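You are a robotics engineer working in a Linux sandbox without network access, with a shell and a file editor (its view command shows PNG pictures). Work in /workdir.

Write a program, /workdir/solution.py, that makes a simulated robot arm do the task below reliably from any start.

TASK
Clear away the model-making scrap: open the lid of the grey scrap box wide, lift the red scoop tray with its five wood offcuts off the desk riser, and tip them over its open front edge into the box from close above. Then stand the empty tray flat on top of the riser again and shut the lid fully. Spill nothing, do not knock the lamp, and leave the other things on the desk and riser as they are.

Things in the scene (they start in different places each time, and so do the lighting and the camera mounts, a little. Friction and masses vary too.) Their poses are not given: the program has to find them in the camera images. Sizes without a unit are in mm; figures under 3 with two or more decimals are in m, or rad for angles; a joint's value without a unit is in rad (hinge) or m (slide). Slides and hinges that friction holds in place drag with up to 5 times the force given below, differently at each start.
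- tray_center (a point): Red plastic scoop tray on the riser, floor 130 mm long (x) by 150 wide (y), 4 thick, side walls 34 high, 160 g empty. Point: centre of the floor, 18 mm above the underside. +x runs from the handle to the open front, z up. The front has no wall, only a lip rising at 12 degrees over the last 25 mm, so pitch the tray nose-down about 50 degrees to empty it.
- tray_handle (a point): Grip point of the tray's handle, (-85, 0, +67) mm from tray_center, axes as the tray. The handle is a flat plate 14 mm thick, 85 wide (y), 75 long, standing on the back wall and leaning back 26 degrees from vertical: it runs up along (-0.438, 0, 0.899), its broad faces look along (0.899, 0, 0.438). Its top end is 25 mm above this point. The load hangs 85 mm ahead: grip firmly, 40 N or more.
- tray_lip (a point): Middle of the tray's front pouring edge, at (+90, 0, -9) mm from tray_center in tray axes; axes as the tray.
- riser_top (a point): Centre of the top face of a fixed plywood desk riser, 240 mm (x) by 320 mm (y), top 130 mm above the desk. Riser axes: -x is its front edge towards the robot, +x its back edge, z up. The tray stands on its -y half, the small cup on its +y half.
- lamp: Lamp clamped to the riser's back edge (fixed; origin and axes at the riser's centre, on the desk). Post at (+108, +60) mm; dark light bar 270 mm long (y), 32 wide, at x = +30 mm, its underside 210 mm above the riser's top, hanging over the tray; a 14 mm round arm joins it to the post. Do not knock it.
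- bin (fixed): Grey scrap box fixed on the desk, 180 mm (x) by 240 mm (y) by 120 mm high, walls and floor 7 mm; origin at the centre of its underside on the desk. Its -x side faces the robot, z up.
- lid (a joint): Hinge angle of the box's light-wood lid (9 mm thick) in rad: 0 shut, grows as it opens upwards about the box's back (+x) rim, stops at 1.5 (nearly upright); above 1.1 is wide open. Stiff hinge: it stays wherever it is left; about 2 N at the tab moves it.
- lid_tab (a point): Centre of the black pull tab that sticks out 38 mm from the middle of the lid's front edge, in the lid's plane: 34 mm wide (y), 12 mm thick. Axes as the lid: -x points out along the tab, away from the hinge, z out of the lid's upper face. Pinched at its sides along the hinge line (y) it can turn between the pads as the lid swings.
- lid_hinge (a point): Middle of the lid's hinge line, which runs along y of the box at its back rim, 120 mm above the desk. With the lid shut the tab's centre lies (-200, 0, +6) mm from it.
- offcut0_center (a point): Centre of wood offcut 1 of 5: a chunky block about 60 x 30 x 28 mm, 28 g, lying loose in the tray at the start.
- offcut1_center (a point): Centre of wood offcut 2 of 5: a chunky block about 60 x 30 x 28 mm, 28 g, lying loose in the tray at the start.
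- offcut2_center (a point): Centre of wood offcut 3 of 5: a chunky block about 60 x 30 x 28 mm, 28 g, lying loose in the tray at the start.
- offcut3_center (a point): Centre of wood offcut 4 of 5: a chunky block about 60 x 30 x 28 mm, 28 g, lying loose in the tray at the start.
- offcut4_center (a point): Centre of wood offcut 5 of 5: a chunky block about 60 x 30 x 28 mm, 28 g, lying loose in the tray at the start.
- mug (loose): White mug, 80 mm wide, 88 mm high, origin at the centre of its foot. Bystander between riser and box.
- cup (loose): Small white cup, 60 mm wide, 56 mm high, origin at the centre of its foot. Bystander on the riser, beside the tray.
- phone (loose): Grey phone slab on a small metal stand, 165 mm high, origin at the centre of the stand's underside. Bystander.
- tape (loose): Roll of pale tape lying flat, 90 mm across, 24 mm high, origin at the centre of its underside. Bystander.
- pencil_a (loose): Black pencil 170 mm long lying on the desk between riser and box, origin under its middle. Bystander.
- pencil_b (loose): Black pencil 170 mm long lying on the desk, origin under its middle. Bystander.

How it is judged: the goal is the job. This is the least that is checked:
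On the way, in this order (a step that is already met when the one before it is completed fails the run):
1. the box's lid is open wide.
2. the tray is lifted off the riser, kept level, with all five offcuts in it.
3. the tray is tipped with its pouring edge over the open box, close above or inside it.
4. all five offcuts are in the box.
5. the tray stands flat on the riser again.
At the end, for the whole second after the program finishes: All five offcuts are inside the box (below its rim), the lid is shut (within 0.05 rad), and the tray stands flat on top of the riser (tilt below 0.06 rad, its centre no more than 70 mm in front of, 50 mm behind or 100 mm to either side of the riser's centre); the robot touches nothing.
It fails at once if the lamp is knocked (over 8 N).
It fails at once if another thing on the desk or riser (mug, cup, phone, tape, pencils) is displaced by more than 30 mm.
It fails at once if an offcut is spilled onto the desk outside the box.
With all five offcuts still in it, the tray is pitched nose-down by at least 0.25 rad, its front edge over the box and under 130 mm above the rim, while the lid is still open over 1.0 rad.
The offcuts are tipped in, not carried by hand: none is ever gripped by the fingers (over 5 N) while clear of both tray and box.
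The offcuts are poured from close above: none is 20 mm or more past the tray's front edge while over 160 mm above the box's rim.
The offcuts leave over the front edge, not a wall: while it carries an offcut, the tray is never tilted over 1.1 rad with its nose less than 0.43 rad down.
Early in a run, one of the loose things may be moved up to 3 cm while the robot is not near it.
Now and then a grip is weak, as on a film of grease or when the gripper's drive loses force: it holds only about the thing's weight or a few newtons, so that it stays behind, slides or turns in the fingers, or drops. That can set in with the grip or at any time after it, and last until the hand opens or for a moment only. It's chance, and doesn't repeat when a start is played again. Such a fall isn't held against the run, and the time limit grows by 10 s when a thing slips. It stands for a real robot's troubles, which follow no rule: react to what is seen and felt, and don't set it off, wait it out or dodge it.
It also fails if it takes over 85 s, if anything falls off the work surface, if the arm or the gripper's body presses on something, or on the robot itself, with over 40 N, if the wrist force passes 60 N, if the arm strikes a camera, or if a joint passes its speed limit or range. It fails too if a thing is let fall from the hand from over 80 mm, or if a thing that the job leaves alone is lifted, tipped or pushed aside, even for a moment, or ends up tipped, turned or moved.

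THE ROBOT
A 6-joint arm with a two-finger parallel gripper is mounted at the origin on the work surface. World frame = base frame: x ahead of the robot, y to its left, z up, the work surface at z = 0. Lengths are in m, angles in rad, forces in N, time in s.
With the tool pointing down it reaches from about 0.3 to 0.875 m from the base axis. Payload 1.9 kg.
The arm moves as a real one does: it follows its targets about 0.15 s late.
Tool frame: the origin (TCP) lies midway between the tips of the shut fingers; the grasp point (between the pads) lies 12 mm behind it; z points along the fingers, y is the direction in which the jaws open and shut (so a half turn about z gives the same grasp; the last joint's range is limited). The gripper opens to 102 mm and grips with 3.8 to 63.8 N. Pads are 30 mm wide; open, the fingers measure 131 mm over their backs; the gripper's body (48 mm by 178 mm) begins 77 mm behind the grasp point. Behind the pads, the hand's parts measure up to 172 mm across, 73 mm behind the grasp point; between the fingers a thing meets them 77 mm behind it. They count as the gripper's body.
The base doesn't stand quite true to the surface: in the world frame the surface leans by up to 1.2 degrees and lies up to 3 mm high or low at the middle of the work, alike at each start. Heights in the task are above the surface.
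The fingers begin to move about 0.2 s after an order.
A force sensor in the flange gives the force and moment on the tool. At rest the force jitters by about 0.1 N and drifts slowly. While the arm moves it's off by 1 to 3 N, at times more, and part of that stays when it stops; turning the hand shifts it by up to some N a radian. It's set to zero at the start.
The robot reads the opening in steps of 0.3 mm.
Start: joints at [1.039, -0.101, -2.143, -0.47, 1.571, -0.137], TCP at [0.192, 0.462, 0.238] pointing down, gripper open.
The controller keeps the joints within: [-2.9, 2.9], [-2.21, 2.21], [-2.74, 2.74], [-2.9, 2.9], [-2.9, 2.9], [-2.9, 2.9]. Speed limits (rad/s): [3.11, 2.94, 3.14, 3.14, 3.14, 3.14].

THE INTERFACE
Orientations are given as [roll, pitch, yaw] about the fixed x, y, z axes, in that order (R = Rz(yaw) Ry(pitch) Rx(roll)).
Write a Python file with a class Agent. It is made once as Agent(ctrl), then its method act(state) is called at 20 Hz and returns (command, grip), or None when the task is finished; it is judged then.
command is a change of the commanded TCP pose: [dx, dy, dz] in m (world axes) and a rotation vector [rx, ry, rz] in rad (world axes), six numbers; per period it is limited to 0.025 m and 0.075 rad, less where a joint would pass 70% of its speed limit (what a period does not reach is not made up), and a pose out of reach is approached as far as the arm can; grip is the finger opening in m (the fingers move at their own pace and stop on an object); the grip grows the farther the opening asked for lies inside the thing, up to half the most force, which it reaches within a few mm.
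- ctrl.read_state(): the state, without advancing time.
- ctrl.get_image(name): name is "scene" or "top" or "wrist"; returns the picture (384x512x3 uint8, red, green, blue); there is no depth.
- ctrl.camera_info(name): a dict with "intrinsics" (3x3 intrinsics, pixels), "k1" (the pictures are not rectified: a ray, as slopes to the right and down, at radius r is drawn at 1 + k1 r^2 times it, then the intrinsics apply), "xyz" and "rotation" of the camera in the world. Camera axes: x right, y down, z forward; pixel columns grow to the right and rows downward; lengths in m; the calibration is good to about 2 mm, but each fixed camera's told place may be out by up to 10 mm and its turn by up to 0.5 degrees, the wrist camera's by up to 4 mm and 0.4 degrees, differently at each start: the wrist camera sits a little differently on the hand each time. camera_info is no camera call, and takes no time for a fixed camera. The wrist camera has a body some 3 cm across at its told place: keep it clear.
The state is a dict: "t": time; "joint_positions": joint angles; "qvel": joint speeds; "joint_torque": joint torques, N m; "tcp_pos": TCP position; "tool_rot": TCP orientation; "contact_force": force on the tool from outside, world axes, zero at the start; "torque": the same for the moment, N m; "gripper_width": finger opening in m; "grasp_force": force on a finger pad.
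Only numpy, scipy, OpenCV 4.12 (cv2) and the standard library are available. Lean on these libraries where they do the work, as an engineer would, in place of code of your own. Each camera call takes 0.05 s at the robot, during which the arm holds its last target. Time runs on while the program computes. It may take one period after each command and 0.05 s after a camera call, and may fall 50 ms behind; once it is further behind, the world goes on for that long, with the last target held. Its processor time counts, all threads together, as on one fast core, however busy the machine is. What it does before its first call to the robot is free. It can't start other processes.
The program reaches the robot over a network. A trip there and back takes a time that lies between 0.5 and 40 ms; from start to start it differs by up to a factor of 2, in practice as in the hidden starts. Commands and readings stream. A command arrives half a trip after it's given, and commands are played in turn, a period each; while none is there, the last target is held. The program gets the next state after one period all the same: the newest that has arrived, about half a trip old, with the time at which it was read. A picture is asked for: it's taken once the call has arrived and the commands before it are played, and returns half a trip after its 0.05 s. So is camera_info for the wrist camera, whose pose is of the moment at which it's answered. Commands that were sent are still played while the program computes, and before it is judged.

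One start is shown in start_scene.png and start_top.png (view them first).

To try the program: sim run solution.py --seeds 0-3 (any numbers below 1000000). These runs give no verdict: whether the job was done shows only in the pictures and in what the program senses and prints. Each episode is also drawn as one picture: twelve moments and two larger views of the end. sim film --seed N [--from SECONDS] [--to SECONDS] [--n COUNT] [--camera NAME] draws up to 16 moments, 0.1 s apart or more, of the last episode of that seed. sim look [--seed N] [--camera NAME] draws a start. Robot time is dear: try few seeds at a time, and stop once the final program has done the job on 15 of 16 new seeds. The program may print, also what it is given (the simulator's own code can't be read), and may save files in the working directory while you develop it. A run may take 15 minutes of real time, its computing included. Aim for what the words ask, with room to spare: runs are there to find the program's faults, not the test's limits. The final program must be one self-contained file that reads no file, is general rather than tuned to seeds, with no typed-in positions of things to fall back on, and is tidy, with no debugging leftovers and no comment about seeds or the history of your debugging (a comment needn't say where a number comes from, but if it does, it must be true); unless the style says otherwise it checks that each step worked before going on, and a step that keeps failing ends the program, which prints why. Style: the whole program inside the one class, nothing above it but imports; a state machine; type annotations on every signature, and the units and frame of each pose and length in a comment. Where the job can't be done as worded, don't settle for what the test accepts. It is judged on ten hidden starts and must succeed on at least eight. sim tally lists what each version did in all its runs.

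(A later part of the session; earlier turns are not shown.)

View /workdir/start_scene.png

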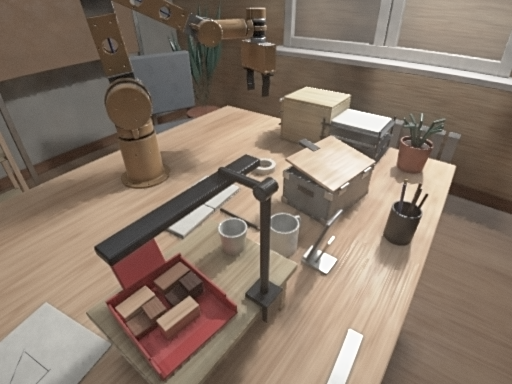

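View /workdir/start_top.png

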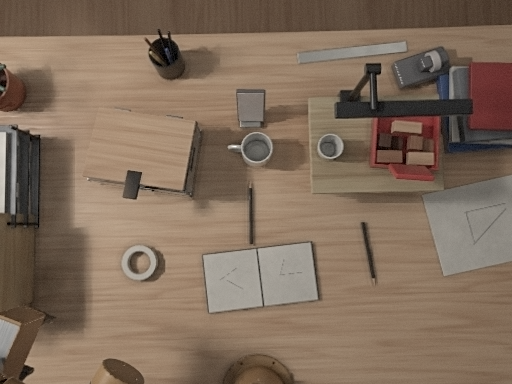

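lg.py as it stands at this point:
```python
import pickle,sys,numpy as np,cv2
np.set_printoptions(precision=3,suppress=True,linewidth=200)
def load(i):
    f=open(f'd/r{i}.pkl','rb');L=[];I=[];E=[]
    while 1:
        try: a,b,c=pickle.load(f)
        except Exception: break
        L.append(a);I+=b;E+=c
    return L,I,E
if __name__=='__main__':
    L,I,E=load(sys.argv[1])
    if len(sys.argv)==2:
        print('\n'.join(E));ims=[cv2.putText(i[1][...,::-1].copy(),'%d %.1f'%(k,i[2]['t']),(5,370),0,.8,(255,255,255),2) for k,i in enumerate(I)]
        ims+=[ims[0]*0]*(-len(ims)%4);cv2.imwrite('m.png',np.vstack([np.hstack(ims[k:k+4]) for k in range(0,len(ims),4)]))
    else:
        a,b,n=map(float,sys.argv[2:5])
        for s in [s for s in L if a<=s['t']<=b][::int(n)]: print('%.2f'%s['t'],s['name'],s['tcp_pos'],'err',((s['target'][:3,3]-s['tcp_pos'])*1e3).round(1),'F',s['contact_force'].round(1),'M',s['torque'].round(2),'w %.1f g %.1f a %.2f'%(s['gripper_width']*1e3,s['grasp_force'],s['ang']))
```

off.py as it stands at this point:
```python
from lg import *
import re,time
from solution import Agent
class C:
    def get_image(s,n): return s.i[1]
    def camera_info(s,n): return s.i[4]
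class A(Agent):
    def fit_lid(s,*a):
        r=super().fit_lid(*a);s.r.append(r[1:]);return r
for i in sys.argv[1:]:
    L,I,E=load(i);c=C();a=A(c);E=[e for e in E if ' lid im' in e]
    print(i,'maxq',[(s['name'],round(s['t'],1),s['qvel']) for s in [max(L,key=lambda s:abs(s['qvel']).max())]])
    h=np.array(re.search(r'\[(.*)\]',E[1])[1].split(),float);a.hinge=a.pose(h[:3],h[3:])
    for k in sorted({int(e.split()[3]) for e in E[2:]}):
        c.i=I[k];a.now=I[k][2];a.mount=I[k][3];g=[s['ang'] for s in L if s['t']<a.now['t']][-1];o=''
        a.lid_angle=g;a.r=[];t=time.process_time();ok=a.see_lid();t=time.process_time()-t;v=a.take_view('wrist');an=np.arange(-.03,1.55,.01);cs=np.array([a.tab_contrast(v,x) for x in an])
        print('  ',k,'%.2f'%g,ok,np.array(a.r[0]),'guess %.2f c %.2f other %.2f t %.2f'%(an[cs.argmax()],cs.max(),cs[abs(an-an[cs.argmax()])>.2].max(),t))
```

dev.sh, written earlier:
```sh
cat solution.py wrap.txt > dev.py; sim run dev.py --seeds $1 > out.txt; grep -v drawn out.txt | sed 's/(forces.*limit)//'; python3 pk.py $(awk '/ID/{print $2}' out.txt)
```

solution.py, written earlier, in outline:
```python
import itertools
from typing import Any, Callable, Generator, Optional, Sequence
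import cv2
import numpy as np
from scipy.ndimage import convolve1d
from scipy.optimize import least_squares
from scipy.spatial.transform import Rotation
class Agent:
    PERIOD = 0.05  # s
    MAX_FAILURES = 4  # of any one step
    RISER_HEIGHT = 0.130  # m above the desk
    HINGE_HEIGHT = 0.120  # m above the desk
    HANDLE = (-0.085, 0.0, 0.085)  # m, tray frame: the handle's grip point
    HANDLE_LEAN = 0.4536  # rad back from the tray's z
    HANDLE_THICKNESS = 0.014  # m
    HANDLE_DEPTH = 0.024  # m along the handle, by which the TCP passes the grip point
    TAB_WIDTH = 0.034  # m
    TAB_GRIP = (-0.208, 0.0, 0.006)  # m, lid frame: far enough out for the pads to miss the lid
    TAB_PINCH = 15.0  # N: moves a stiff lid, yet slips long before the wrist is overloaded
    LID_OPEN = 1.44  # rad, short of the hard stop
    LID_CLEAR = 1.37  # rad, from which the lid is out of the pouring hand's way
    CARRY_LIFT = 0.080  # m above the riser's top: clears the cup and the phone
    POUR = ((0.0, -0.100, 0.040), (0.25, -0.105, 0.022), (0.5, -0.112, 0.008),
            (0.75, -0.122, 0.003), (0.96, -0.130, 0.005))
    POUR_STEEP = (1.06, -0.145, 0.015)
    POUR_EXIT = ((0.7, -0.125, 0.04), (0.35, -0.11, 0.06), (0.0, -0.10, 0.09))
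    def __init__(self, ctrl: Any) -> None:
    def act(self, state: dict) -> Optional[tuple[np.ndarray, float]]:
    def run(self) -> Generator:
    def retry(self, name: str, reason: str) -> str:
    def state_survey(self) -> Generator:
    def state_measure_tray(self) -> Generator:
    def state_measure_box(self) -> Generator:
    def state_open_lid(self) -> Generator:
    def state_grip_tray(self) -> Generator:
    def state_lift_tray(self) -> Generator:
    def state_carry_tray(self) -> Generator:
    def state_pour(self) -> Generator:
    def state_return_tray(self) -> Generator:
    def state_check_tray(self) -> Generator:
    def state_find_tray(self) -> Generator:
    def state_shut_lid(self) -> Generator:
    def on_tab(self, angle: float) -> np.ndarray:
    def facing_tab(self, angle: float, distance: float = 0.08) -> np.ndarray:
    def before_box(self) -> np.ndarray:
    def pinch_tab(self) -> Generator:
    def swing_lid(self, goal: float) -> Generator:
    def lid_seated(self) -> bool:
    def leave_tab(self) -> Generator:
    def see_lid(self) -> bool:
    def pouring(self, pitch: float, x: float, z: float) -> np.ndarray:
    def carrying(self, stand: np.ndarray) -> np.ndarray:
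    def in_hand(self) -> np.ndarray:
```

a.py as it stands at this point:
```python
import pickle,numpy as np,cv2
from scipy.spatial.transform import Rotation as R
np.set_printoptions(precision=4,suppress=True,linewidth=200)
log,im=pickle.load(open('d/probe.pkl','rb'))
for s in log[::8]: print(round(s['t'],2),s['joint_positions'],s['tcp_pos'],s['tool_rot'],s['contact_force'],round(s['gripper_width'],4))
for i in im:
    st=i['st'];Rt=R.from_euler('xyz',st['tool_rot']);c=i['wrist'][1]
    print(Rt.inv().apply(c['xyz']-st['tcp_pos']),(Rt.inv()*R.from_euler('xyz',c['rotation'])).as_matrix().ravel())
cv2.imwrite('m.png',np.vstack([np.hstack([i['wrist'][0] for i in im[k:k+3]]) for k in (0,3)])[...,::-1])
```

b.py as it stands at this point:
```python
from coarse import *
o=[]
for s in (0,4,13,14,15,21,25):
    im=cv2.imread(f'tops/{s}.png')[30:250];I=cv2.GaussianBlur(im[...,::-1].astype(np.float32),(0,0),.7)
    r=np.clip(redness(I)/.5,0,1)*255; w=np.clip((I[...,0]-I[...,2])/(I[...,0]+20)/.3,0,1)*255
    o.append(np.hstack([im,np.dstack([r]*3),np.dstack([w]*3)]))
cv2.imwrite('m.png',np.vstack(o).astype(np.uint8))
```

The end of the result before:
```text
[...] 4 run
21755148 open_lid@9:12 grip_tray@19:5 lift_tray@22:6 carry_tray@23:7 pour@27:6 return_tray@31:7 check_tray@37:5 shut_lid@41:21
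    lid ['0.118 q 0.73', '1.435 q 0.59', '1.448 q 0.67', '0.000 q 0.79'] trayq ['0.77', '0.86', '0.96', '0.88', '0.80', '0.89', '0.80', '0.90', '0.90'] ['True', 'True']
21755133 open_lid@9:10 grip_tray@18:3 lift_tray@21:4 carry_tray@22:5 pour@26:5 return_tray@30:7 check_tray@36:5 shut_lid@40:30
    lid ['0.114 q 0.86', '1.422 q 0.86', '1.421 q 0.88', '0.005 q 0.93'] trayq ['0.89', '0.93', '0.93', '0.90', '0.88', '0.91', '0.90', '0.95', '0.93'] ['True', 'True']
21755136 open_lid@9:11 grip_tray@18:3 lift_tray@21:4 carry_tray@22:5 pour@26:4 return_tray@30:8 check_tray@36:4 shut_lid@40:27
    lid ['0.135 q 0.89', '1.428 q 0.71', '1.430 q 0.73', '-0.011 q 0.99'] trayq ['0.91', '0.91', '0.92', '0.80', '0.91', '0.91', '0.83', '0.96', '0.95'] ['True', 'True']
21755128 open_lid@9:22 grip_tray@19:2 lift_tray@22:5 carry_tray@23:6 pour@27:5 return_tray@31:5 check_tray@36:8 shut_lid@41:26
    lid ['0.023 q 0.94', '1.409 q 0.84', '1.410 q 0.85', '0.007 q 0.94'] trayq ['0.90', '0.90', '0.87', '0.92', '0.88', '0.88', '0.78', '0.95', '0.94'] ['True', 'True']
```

```bash
cd /workdir; sh dev.sh 9-16; sim film --seed 11 --from 23 --to 39 --n 16 --camera scene; cp $(ls -t pics/*|head -1) m2.png
cat > ends.py <<'E'
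from lg import *
o=[]
for i in sys.argv[1:]:
    I=load(i)[1];o.append(np.hstack([cv2.putText(I[-2][1][:320,60:440,::-1].copy(),i,(5,25),0,.7,(255,0,0),2),I[-1][1][:320,60:440,::-1]]))
o+=[o[0]*0]*(-len(o)%2);cv2.imwrite('m.png',np.vstack([np.hstack(o[k:k+2]) for k in range(0,len(o),2)]))
E
python3 ends.py $(awk '/ID/{print $2}' out.txt)
```

View /workdir/m.png

View /workdir/m2.png

```text
seed 9: ran (52.46 s, 0.44 s of it while the program computed)
  peaks : {'wrist_N': 21.83, 'joint_speed': 0.68}
  printed:
    ID 21763220
seed 10: ran (50.0 s, 0.45 s of it while the program computed)
  peaks : {'wrist_N': 30.64, 'joint_speed': 0.48}
  printed:
    ID 21763200
seed 11: ran (55.44 s, 0.43 s of it while the program computed)
  peaks : {'wrist_N': 21.56, 'joint_speed': 0.59}
  printed:
    ID 21763200
seed 12: ran (53.8 s, 0.44 s of it while the program computed)
  peaks : {'wrist_N': 26.68, 'joint_speed': 0.51}
  printed:
    ID 21763216
seed 13: ran (54.42 s, 0.5 s of it while the program computed)
  peaks : {'wrist_N': 26.01, 'joint_speed': 0.56}
  printed:
    ID 21766886
seed 14: ran (51.08 s, 0.43 s of it while the program computed)
  peaks : {'wrist_N': 20.37, 'joint_speed': 0.48}
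  printed:
    ID 21767047
seed 15: ran (51.54 s, 0.52 s of it while the program computed)
  peaks : {'wrist_N': 20.37, 'joint_speed': 0.48}
  printed:
    ID 21767143
seed 16: ran (53.3 s, 0.48 s of it while the program computed)
  peaks : {'wrist_N': 26.98, 'joint_speed': 0.55}
  printed:
    ID 21767202
8 run
21763220 open_lid@10:12 grip_tray@20:3 lift_tray@23:4 carry_tray@24:6 pour@28:5 return_tray@32:10 check_tray@38:4 shut_lid@42:24
    lid ['0.094 q 0.78', '1.425 q 0.59', '1.431 q 0.72', '-0.013 q 0.75'] trayq ['0.76', '0.90', '0.91', '0.94', '0.96', '0.92', '0.83', '0.97', '0.95'] ['True', 'True']
21763200 
    lid [] trayq ['0.93'] []
21763200 
    lid [] trayq ['0.93'] []
21763216 open_lid@10:15 grip_tray@21:3 lift_tray@24:4 carry_tray@24:5 pour@29:4 return_tray@33:6 check_tray@39:5 shut_lid@43:28
    lid ['0.098 q 0.71', '1.421 q 0.79', '1.416 q 0.72', '-0.003 q 0.74'] trayq ['0.79', '0.93', '0.93', '0.86', '0.79', '0.93', '0.84', '0.98', '0.94'] ['True', 'True']
21766886 open_lid@11:13 grip_tray@21:2 lift_tray@24:6 carry_tray@25:8 pour@29:6 return_tray@33:5 check_tray@39:5 shut_lid@44:26
    lid ['0.132 q 0.78', '1.418 q 0.41', '1.426 q 0.56', '-0.004 q 0.83'] trayq ['0.76', '0.94', '0.96', '0.91', '0.96', '0.91', '0.86', '0.90', '0.94'] ['True', 'True']
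21767047 open_lid@9:15 grip_tray@19:2 lift_tray@22:4 carry_tray@23:6 pour@27:4 return_tray@31:8 check_tray@37:3 shut_lid@41:21
    lid ['0.069 q 0.74', '1.434 q 0.55', '1.441 q 0.57', '0.002 q 0.82'] trayq ['0.80', '0.90', '0.91', '0.96', '0.89', '0.89', '0.88', '0.97', '0.94'] ['True', 'True']
21767143 open_lid@9:10 grip_tray@19:3 lift_tray@22:4 carry_tray@23:5 pour@27:5 return_tray@31:9 check_tray@37:4 shut_lid@41:22
    lid ['0.109 q 0.83', '1.426 q 0.66', '1.424 q 0.56', '0.005 q 0.90'] trayq ['0.81', '0.90', '0.93', '0.82', '0.88', '0.93', '0.85', '0.93', '0.92'] ['True', 'True']
21767202 open_lid@10:13 grip_tray@21:3 lift_tray@23:3 carry_tray@24:5 pour@29:4 return_tray@33:7 check_tray@39:5 shut_lid@43:28
    lid ['0.080 q 0.71', '1.425 q 0.60', '1.432 q 0.63', '-0.004 q 0.68'] trayq ['0.67', '0.94', '0.95', '0.95', '0.83', '0.96', '0.88', '0.96', '0.89'] ['True', 'True']
picture: /workdir/pics/part_1_11.png
Traceback (most recent call last):
  File "/workdir/ends.py", line 4, in <module>
    I=load(i)[1];o.append(np.hstack([cv2.putText(I[-2][1][:320,60:440,::-1].copy(),i,(5,25),0,.7,(255,0,0),2),I[-1][1][:320,60:440,::-1]]))
                                                 ~^^^^
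IndexError: list index out of range
```

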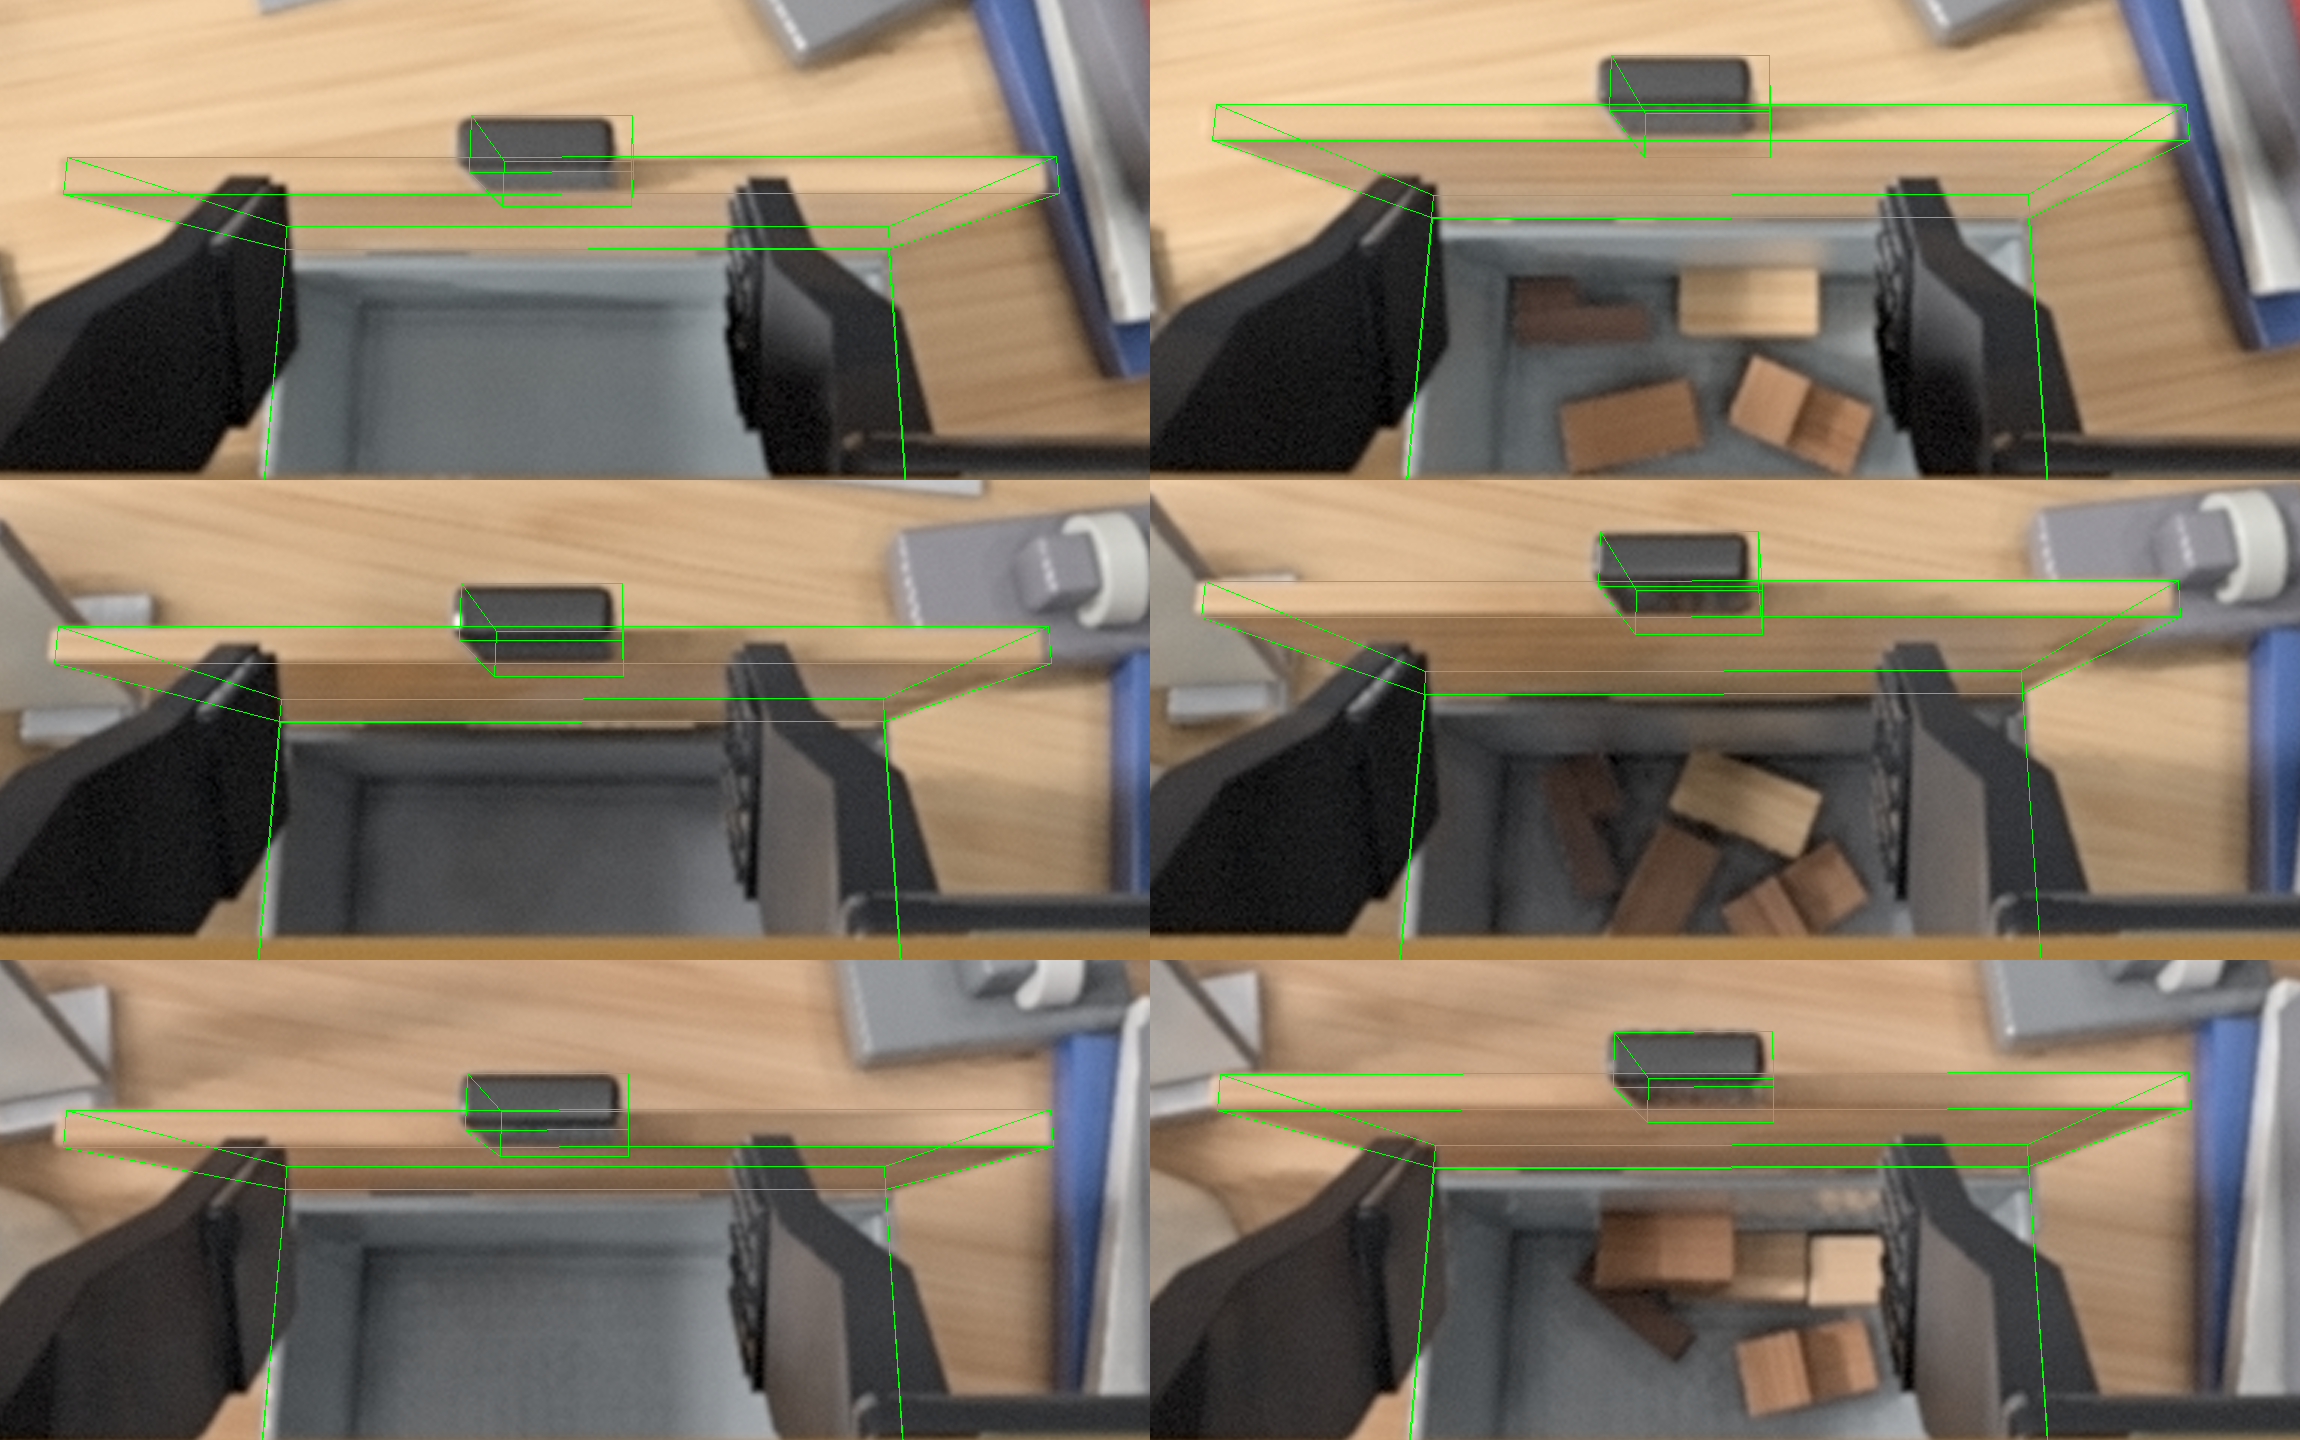

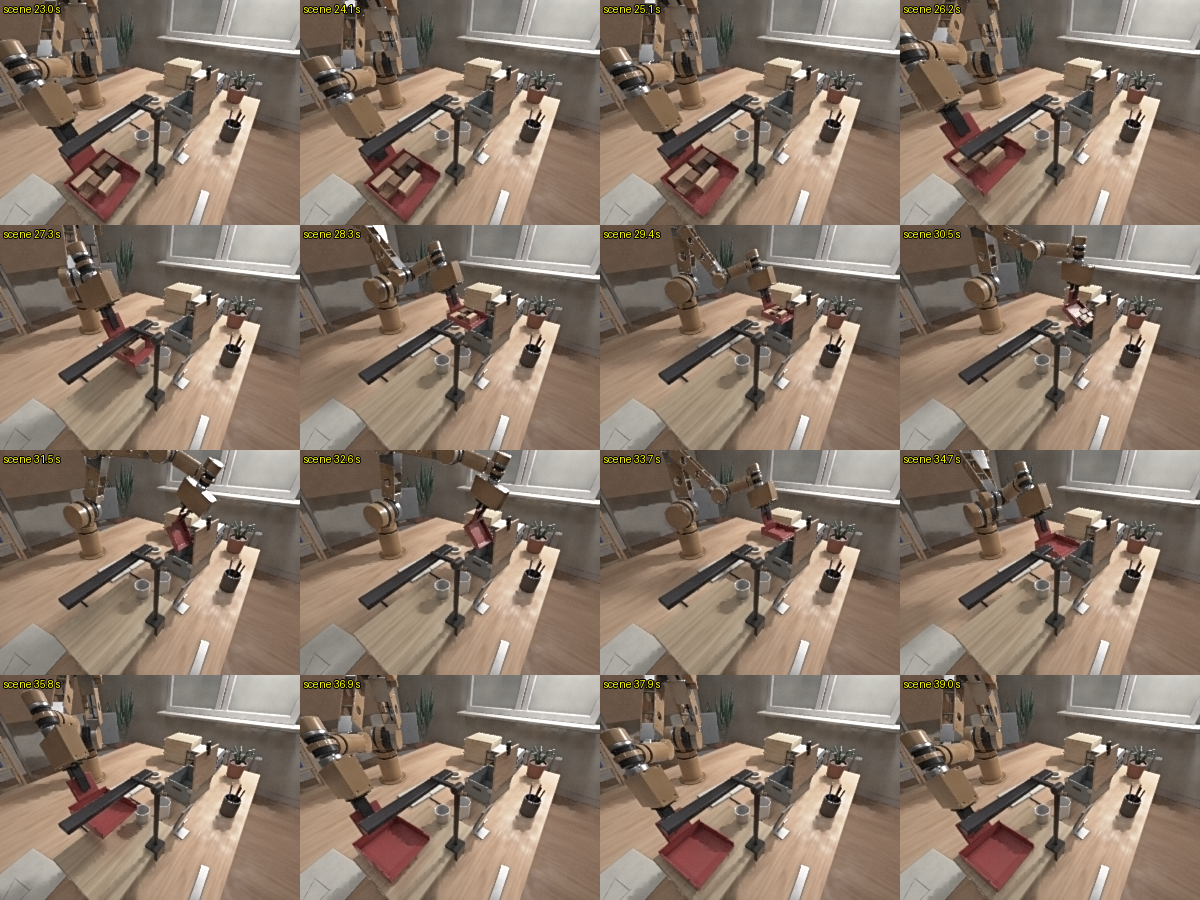

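```bash
cd /workdir; sed -i "s/'%08d'%(_tm.time()\*100%1e8)/'%05d_%04d'%(_tm.time()%1e5,abs(c.camera_info('top')['xyz'][0])*1e7%1e4)/" wrap.txt
IDS="21755148 21755133 21755136 21755128 21763220 21763216 21766886 21767047 21767143 21767202"
OMP_NUM_THREADS=1 python3 off.py $IDS; python3 ends.py $IDS; python3 - $IDS <<'E'
from lg import *
import re
for i in sys.argv[1:]:
    L,I,E=load(i);T=[[np.array(x.split(),float) for x in re.findall(r'\[(.*?)\]',e)] for e in E if 'tray im' in e]
    print(i,'moved',(T[2][0]-T[1][0])[:3],'inhand',np.abs([t[1] for t in T[3:8]]).max(0),'end',T[8][0]-T[1][0],'ming',round(min(s['grasp_force'] for s in L if s['name'] in('carry_tray','pour')),1),[e[-4:] for e in E if ' lid im' in e][0])
E
for s in $(seq 30 79); do p=$(sim look --seed $s --camera top | awk '{print $2}'); mv $p tops/$s.png; done
cat > stills.py <<'E'
import pickle,cv2,numpy as np
from solution import Agent
info=pickle.load(open('d/probe.pkl','rb'))[1][0]['top'][1]
class C:
    def get_image(s,n): return s.i[...,::-1]
    def camera_info(s,n): return info
c=C();a=Agent(c);o=[]
for s in range(80):
    c.i=cv2.imread(f'tops/{s}.png');v=a.take_view('top');t=a.spot_tray(v,.13,.4);h=None if t is None else a.spot_hinge(v,t);im=c.i.copy()
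    if h is None: print(s,'none')
    else:
        for B in (a.placed(t,a.block((-.065,.09),(-.075,.075),(.034,))),a.placed(h,a.block((-.18,0),(-.12,.12),(.03,)))): cv2.polylines(im,[cv2.convexHull(a.project(v,B).round().astype(np.int32))],True,(0,255,0))
    o.append(cv2.resize(im[90:220,70:470],None,fx=.95,fy=.95,interpolation=cv2.INTER_AREA))
cv2.imwrite('m2.png',np.vstack([np.hstack(o[k:k+5]) for k in range(0,80,5)]))
E
python3 stills.py
```

View /workdir/m.png

View /workdir/m2.png

```text
21755148 maxq [('measure_tray', 3.7, array([ 0.   ,  0.001, -0.   ,  0.001, -0.003,  1.498]))]
   5 1.44 True [1.435 0.585] guess 1.43 c 0.83 other 0.03 t 0.03
   13 1.43 True [1.448 0.653] guess 1.43 c 0.81 other 0.00 t 0.03
   14 0.04 True [0.    0.795] guess 0.01 c 0.93 other 0.70 t 0.03
21755133 maxq [('pour', 29.8, array([-0.376, -0.315, -1.205, -1.751,  0.661, -0.256]))]
   5 1.44 True [1.422 0.862] guess 1.41 c 0.84 other 0.00 t 0.03
   13 1.42 True [1.421 0.878] guess 1.41 c 0.85 other 0.37 t 0.03
   14 0.04 True [0.005 0.934] guess -0.03 c 0.94 other 0.69 t 0.03
21755136 maxq [('pour', 29.9, array([-0.394, -0.242, -1.189, -1.791,  0.712, -0.253]))]
   5 1.44 True [1.428 0.714] guess 1.41 c 0.89 other 0.00 t 0.03
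   13 1.43 True [1.43  0.735] guess 1.42 c 0.84 other 0.00 t 0.03
   14 0.04 True [-0.011  0.992] guess -0.02 c 0.99 other 0.75 t 0.03
21755128 maxq [('pour', 30.4, array([-0.411, -0.263, -1.178, -1.722,  0.738, -0.269]))]
   5 1.44 True [1.409 0.842] guess 1.40 c 0.80 other 0.00 t 0.03
   13 1.41 True [1.41  0.846] guess 1.40 c 0.82 other 0.02 t 0.03
   14 0.04 True [0.007 0.943] guess -0.01 c 1.00 other 0.66 t 0.03
21763220 maxq [('pour', 31.8, array([ 0.147, -0.169, -1.246, -2.125, -0.259,  0.085]))]
   5 1.44 True [1.425 0.589] guess 1.42 c 0.55 other 0.06 t 0.03
   13 1.43 True [1.431 0.698] guess 1.42 c 0.51 other 0.00 t 0.03
   14 0.04 True [-0.013  0.746] guess -0.03 c 0.80 other 0.60 t 0.03
21763216 maxq [('pour', 32.7, array([ 0.442, -0.078, -0.966, -1.61 , -0.809,  0.316]))]
   5 1.44 True [1.421 0.787] guess 1.41 c 0.78 other 0.01 t 0.03
   13 1.42 True [1.416 0.722] guess 1.41 c 0.78 other 0.00 t 0.03
   14 0.04 True [-0.003  0.739] guess -0.01 c 0.86 other 0.58 t 0.03
21766886 maxq [('pour', 32.9, array([ 0.39 , -0.146, -1.067, -1.759, -0.694,  0.268]))]
   5 1.44 True [1.415 0.43 ] guess 1.41 c 0.65 other 0.00 t 0.03
   13 1.42 True [1.425 0.515] guess 1.41 c 0.60 other 0.00 t 0.03
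   14 0.04 True [-0.005  0.824] guess -0.03 c 0.81 other 0.60 t 0.03
21767047 maxq [('measure_tray', 3.6, array([-0.001,  0.001, -0.   , -0.001, -0.003,  1.498]))]
   5 1.44 True [1.434 0.564] guess 1.42 c 0.54 other 0.00 t 0.03
   13 1.43 True [1.441 0.573] guess 1.42 c 0.56 other 0.00 t 0.03
   14 0.04 True [0.002 0.825] guess 0.00 c 0.75 other 0.55 t 0.03
21767143 maxq [('measure_tray', 3.8, array([ 0.   ,  0.001, -0.   , -0.   , -0.002,  1.498]))]
   5 1.44 True [1.426 0.66 ] guess 1.41 c 0.55 other 0.00 t 0.03
   13 1.43 True [1.424 0.561] guess 1.41 c 0.56 other 0.00 t 0.03
   14 0.04 True [0.005 0.899] guess -0.02 c 0.71 other 0.50 t 0.04
21767202 maxq [('pour', 32.5, array([ 0.418, -0.098, -1.032, -1.741, -0.739,  0.287]))]
   5 1.44 True [1.425 0.596] guess 1.41 c 0.63 other 0.02 t 0.03
   13 1.43 True [1.432 0.649] guess 1.41 c 0.64 other 0.00 t 0.03
   14 0.04 True [-0.003  0.675] guess -0.03 c 0.72 other 0.48 t 0.03
21755148 moved [-0.     0.001  0.001] inhand [0.002 0.002 0.003 0.022 0.016 0.011] end [-0.024 -0.002 -0.001 -0.005 -0.004 -0.008] ming 31.8 0.85
21755133 moved [0. 0. 0.] inhand [0.002 0.002 0.001 0.023 0.015 0.021] end [-0.023  0.003 -0.002 -0.009 -0.015 -0.005] ming 31.9 1.00
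21755136 moved [-0.  0.  0.] inhand [0.001 0.001 0.004 0.024 0.015 0.016] end [-0.022  0.001 -0.002 -0.009 -0.011 -0.008] ming 31.9 1.00
21755128 moved [ 0.001  0.    -0.001] inhand [0.001 0.002 0.003 0.017 0.016 0.009] end [-0.024 -0.001 -0.002 -0.01  -0.009 -0.005] ming 31.8 1.00
21763220 moved [ 0. -0. -0.] inhand [0.002 0.002 0.005 0.021 0.013 0.012] end [-0.023  0.001 -0.002 -0.011 -0.006 -0.009] ming 31.9 0.79
21763216 moved [-0.001  0.     0.001] inhand [0.003 0.003 0.005 0.023 0.018 0.009] end [-0.023  0.004 -0.002 -0.007 -0.014 -0.002] ming 31.8 0.80
21766886 moved [0. 0. 0.] inhand [0.002 0.001 0.002 0.005 0.013 0.003] end [-0.024 -0.001 -0.002 -0.014 -0.01  -0.004] ming 31.9 0.81
21767047 moved [ 0.     0.001 -0.   ] inhand [0.002 0.002 0.003 0.013 0.014 0.007] end [-0.023 -0.004 -0.003 -0.009 -0.017 -0.005] ming 31.9 0.69
21767143 moved [ 0.001  0.    -0.   ] inhand [0.001 0.002 0.003 0.025 0.015 0.012] end [-0.023 -0.004 -0.001 -0.014 -0.008 -0.005] ming 31.9 0.82
21767202 moved [-0.001  0.     0.   ] inhand [0.002 0.002 0.005 0.019 0.017 0.011] end [-0.024  0.004 -0.002 -0.008 -0.006 -0.004] ming 31.8 0.80
```

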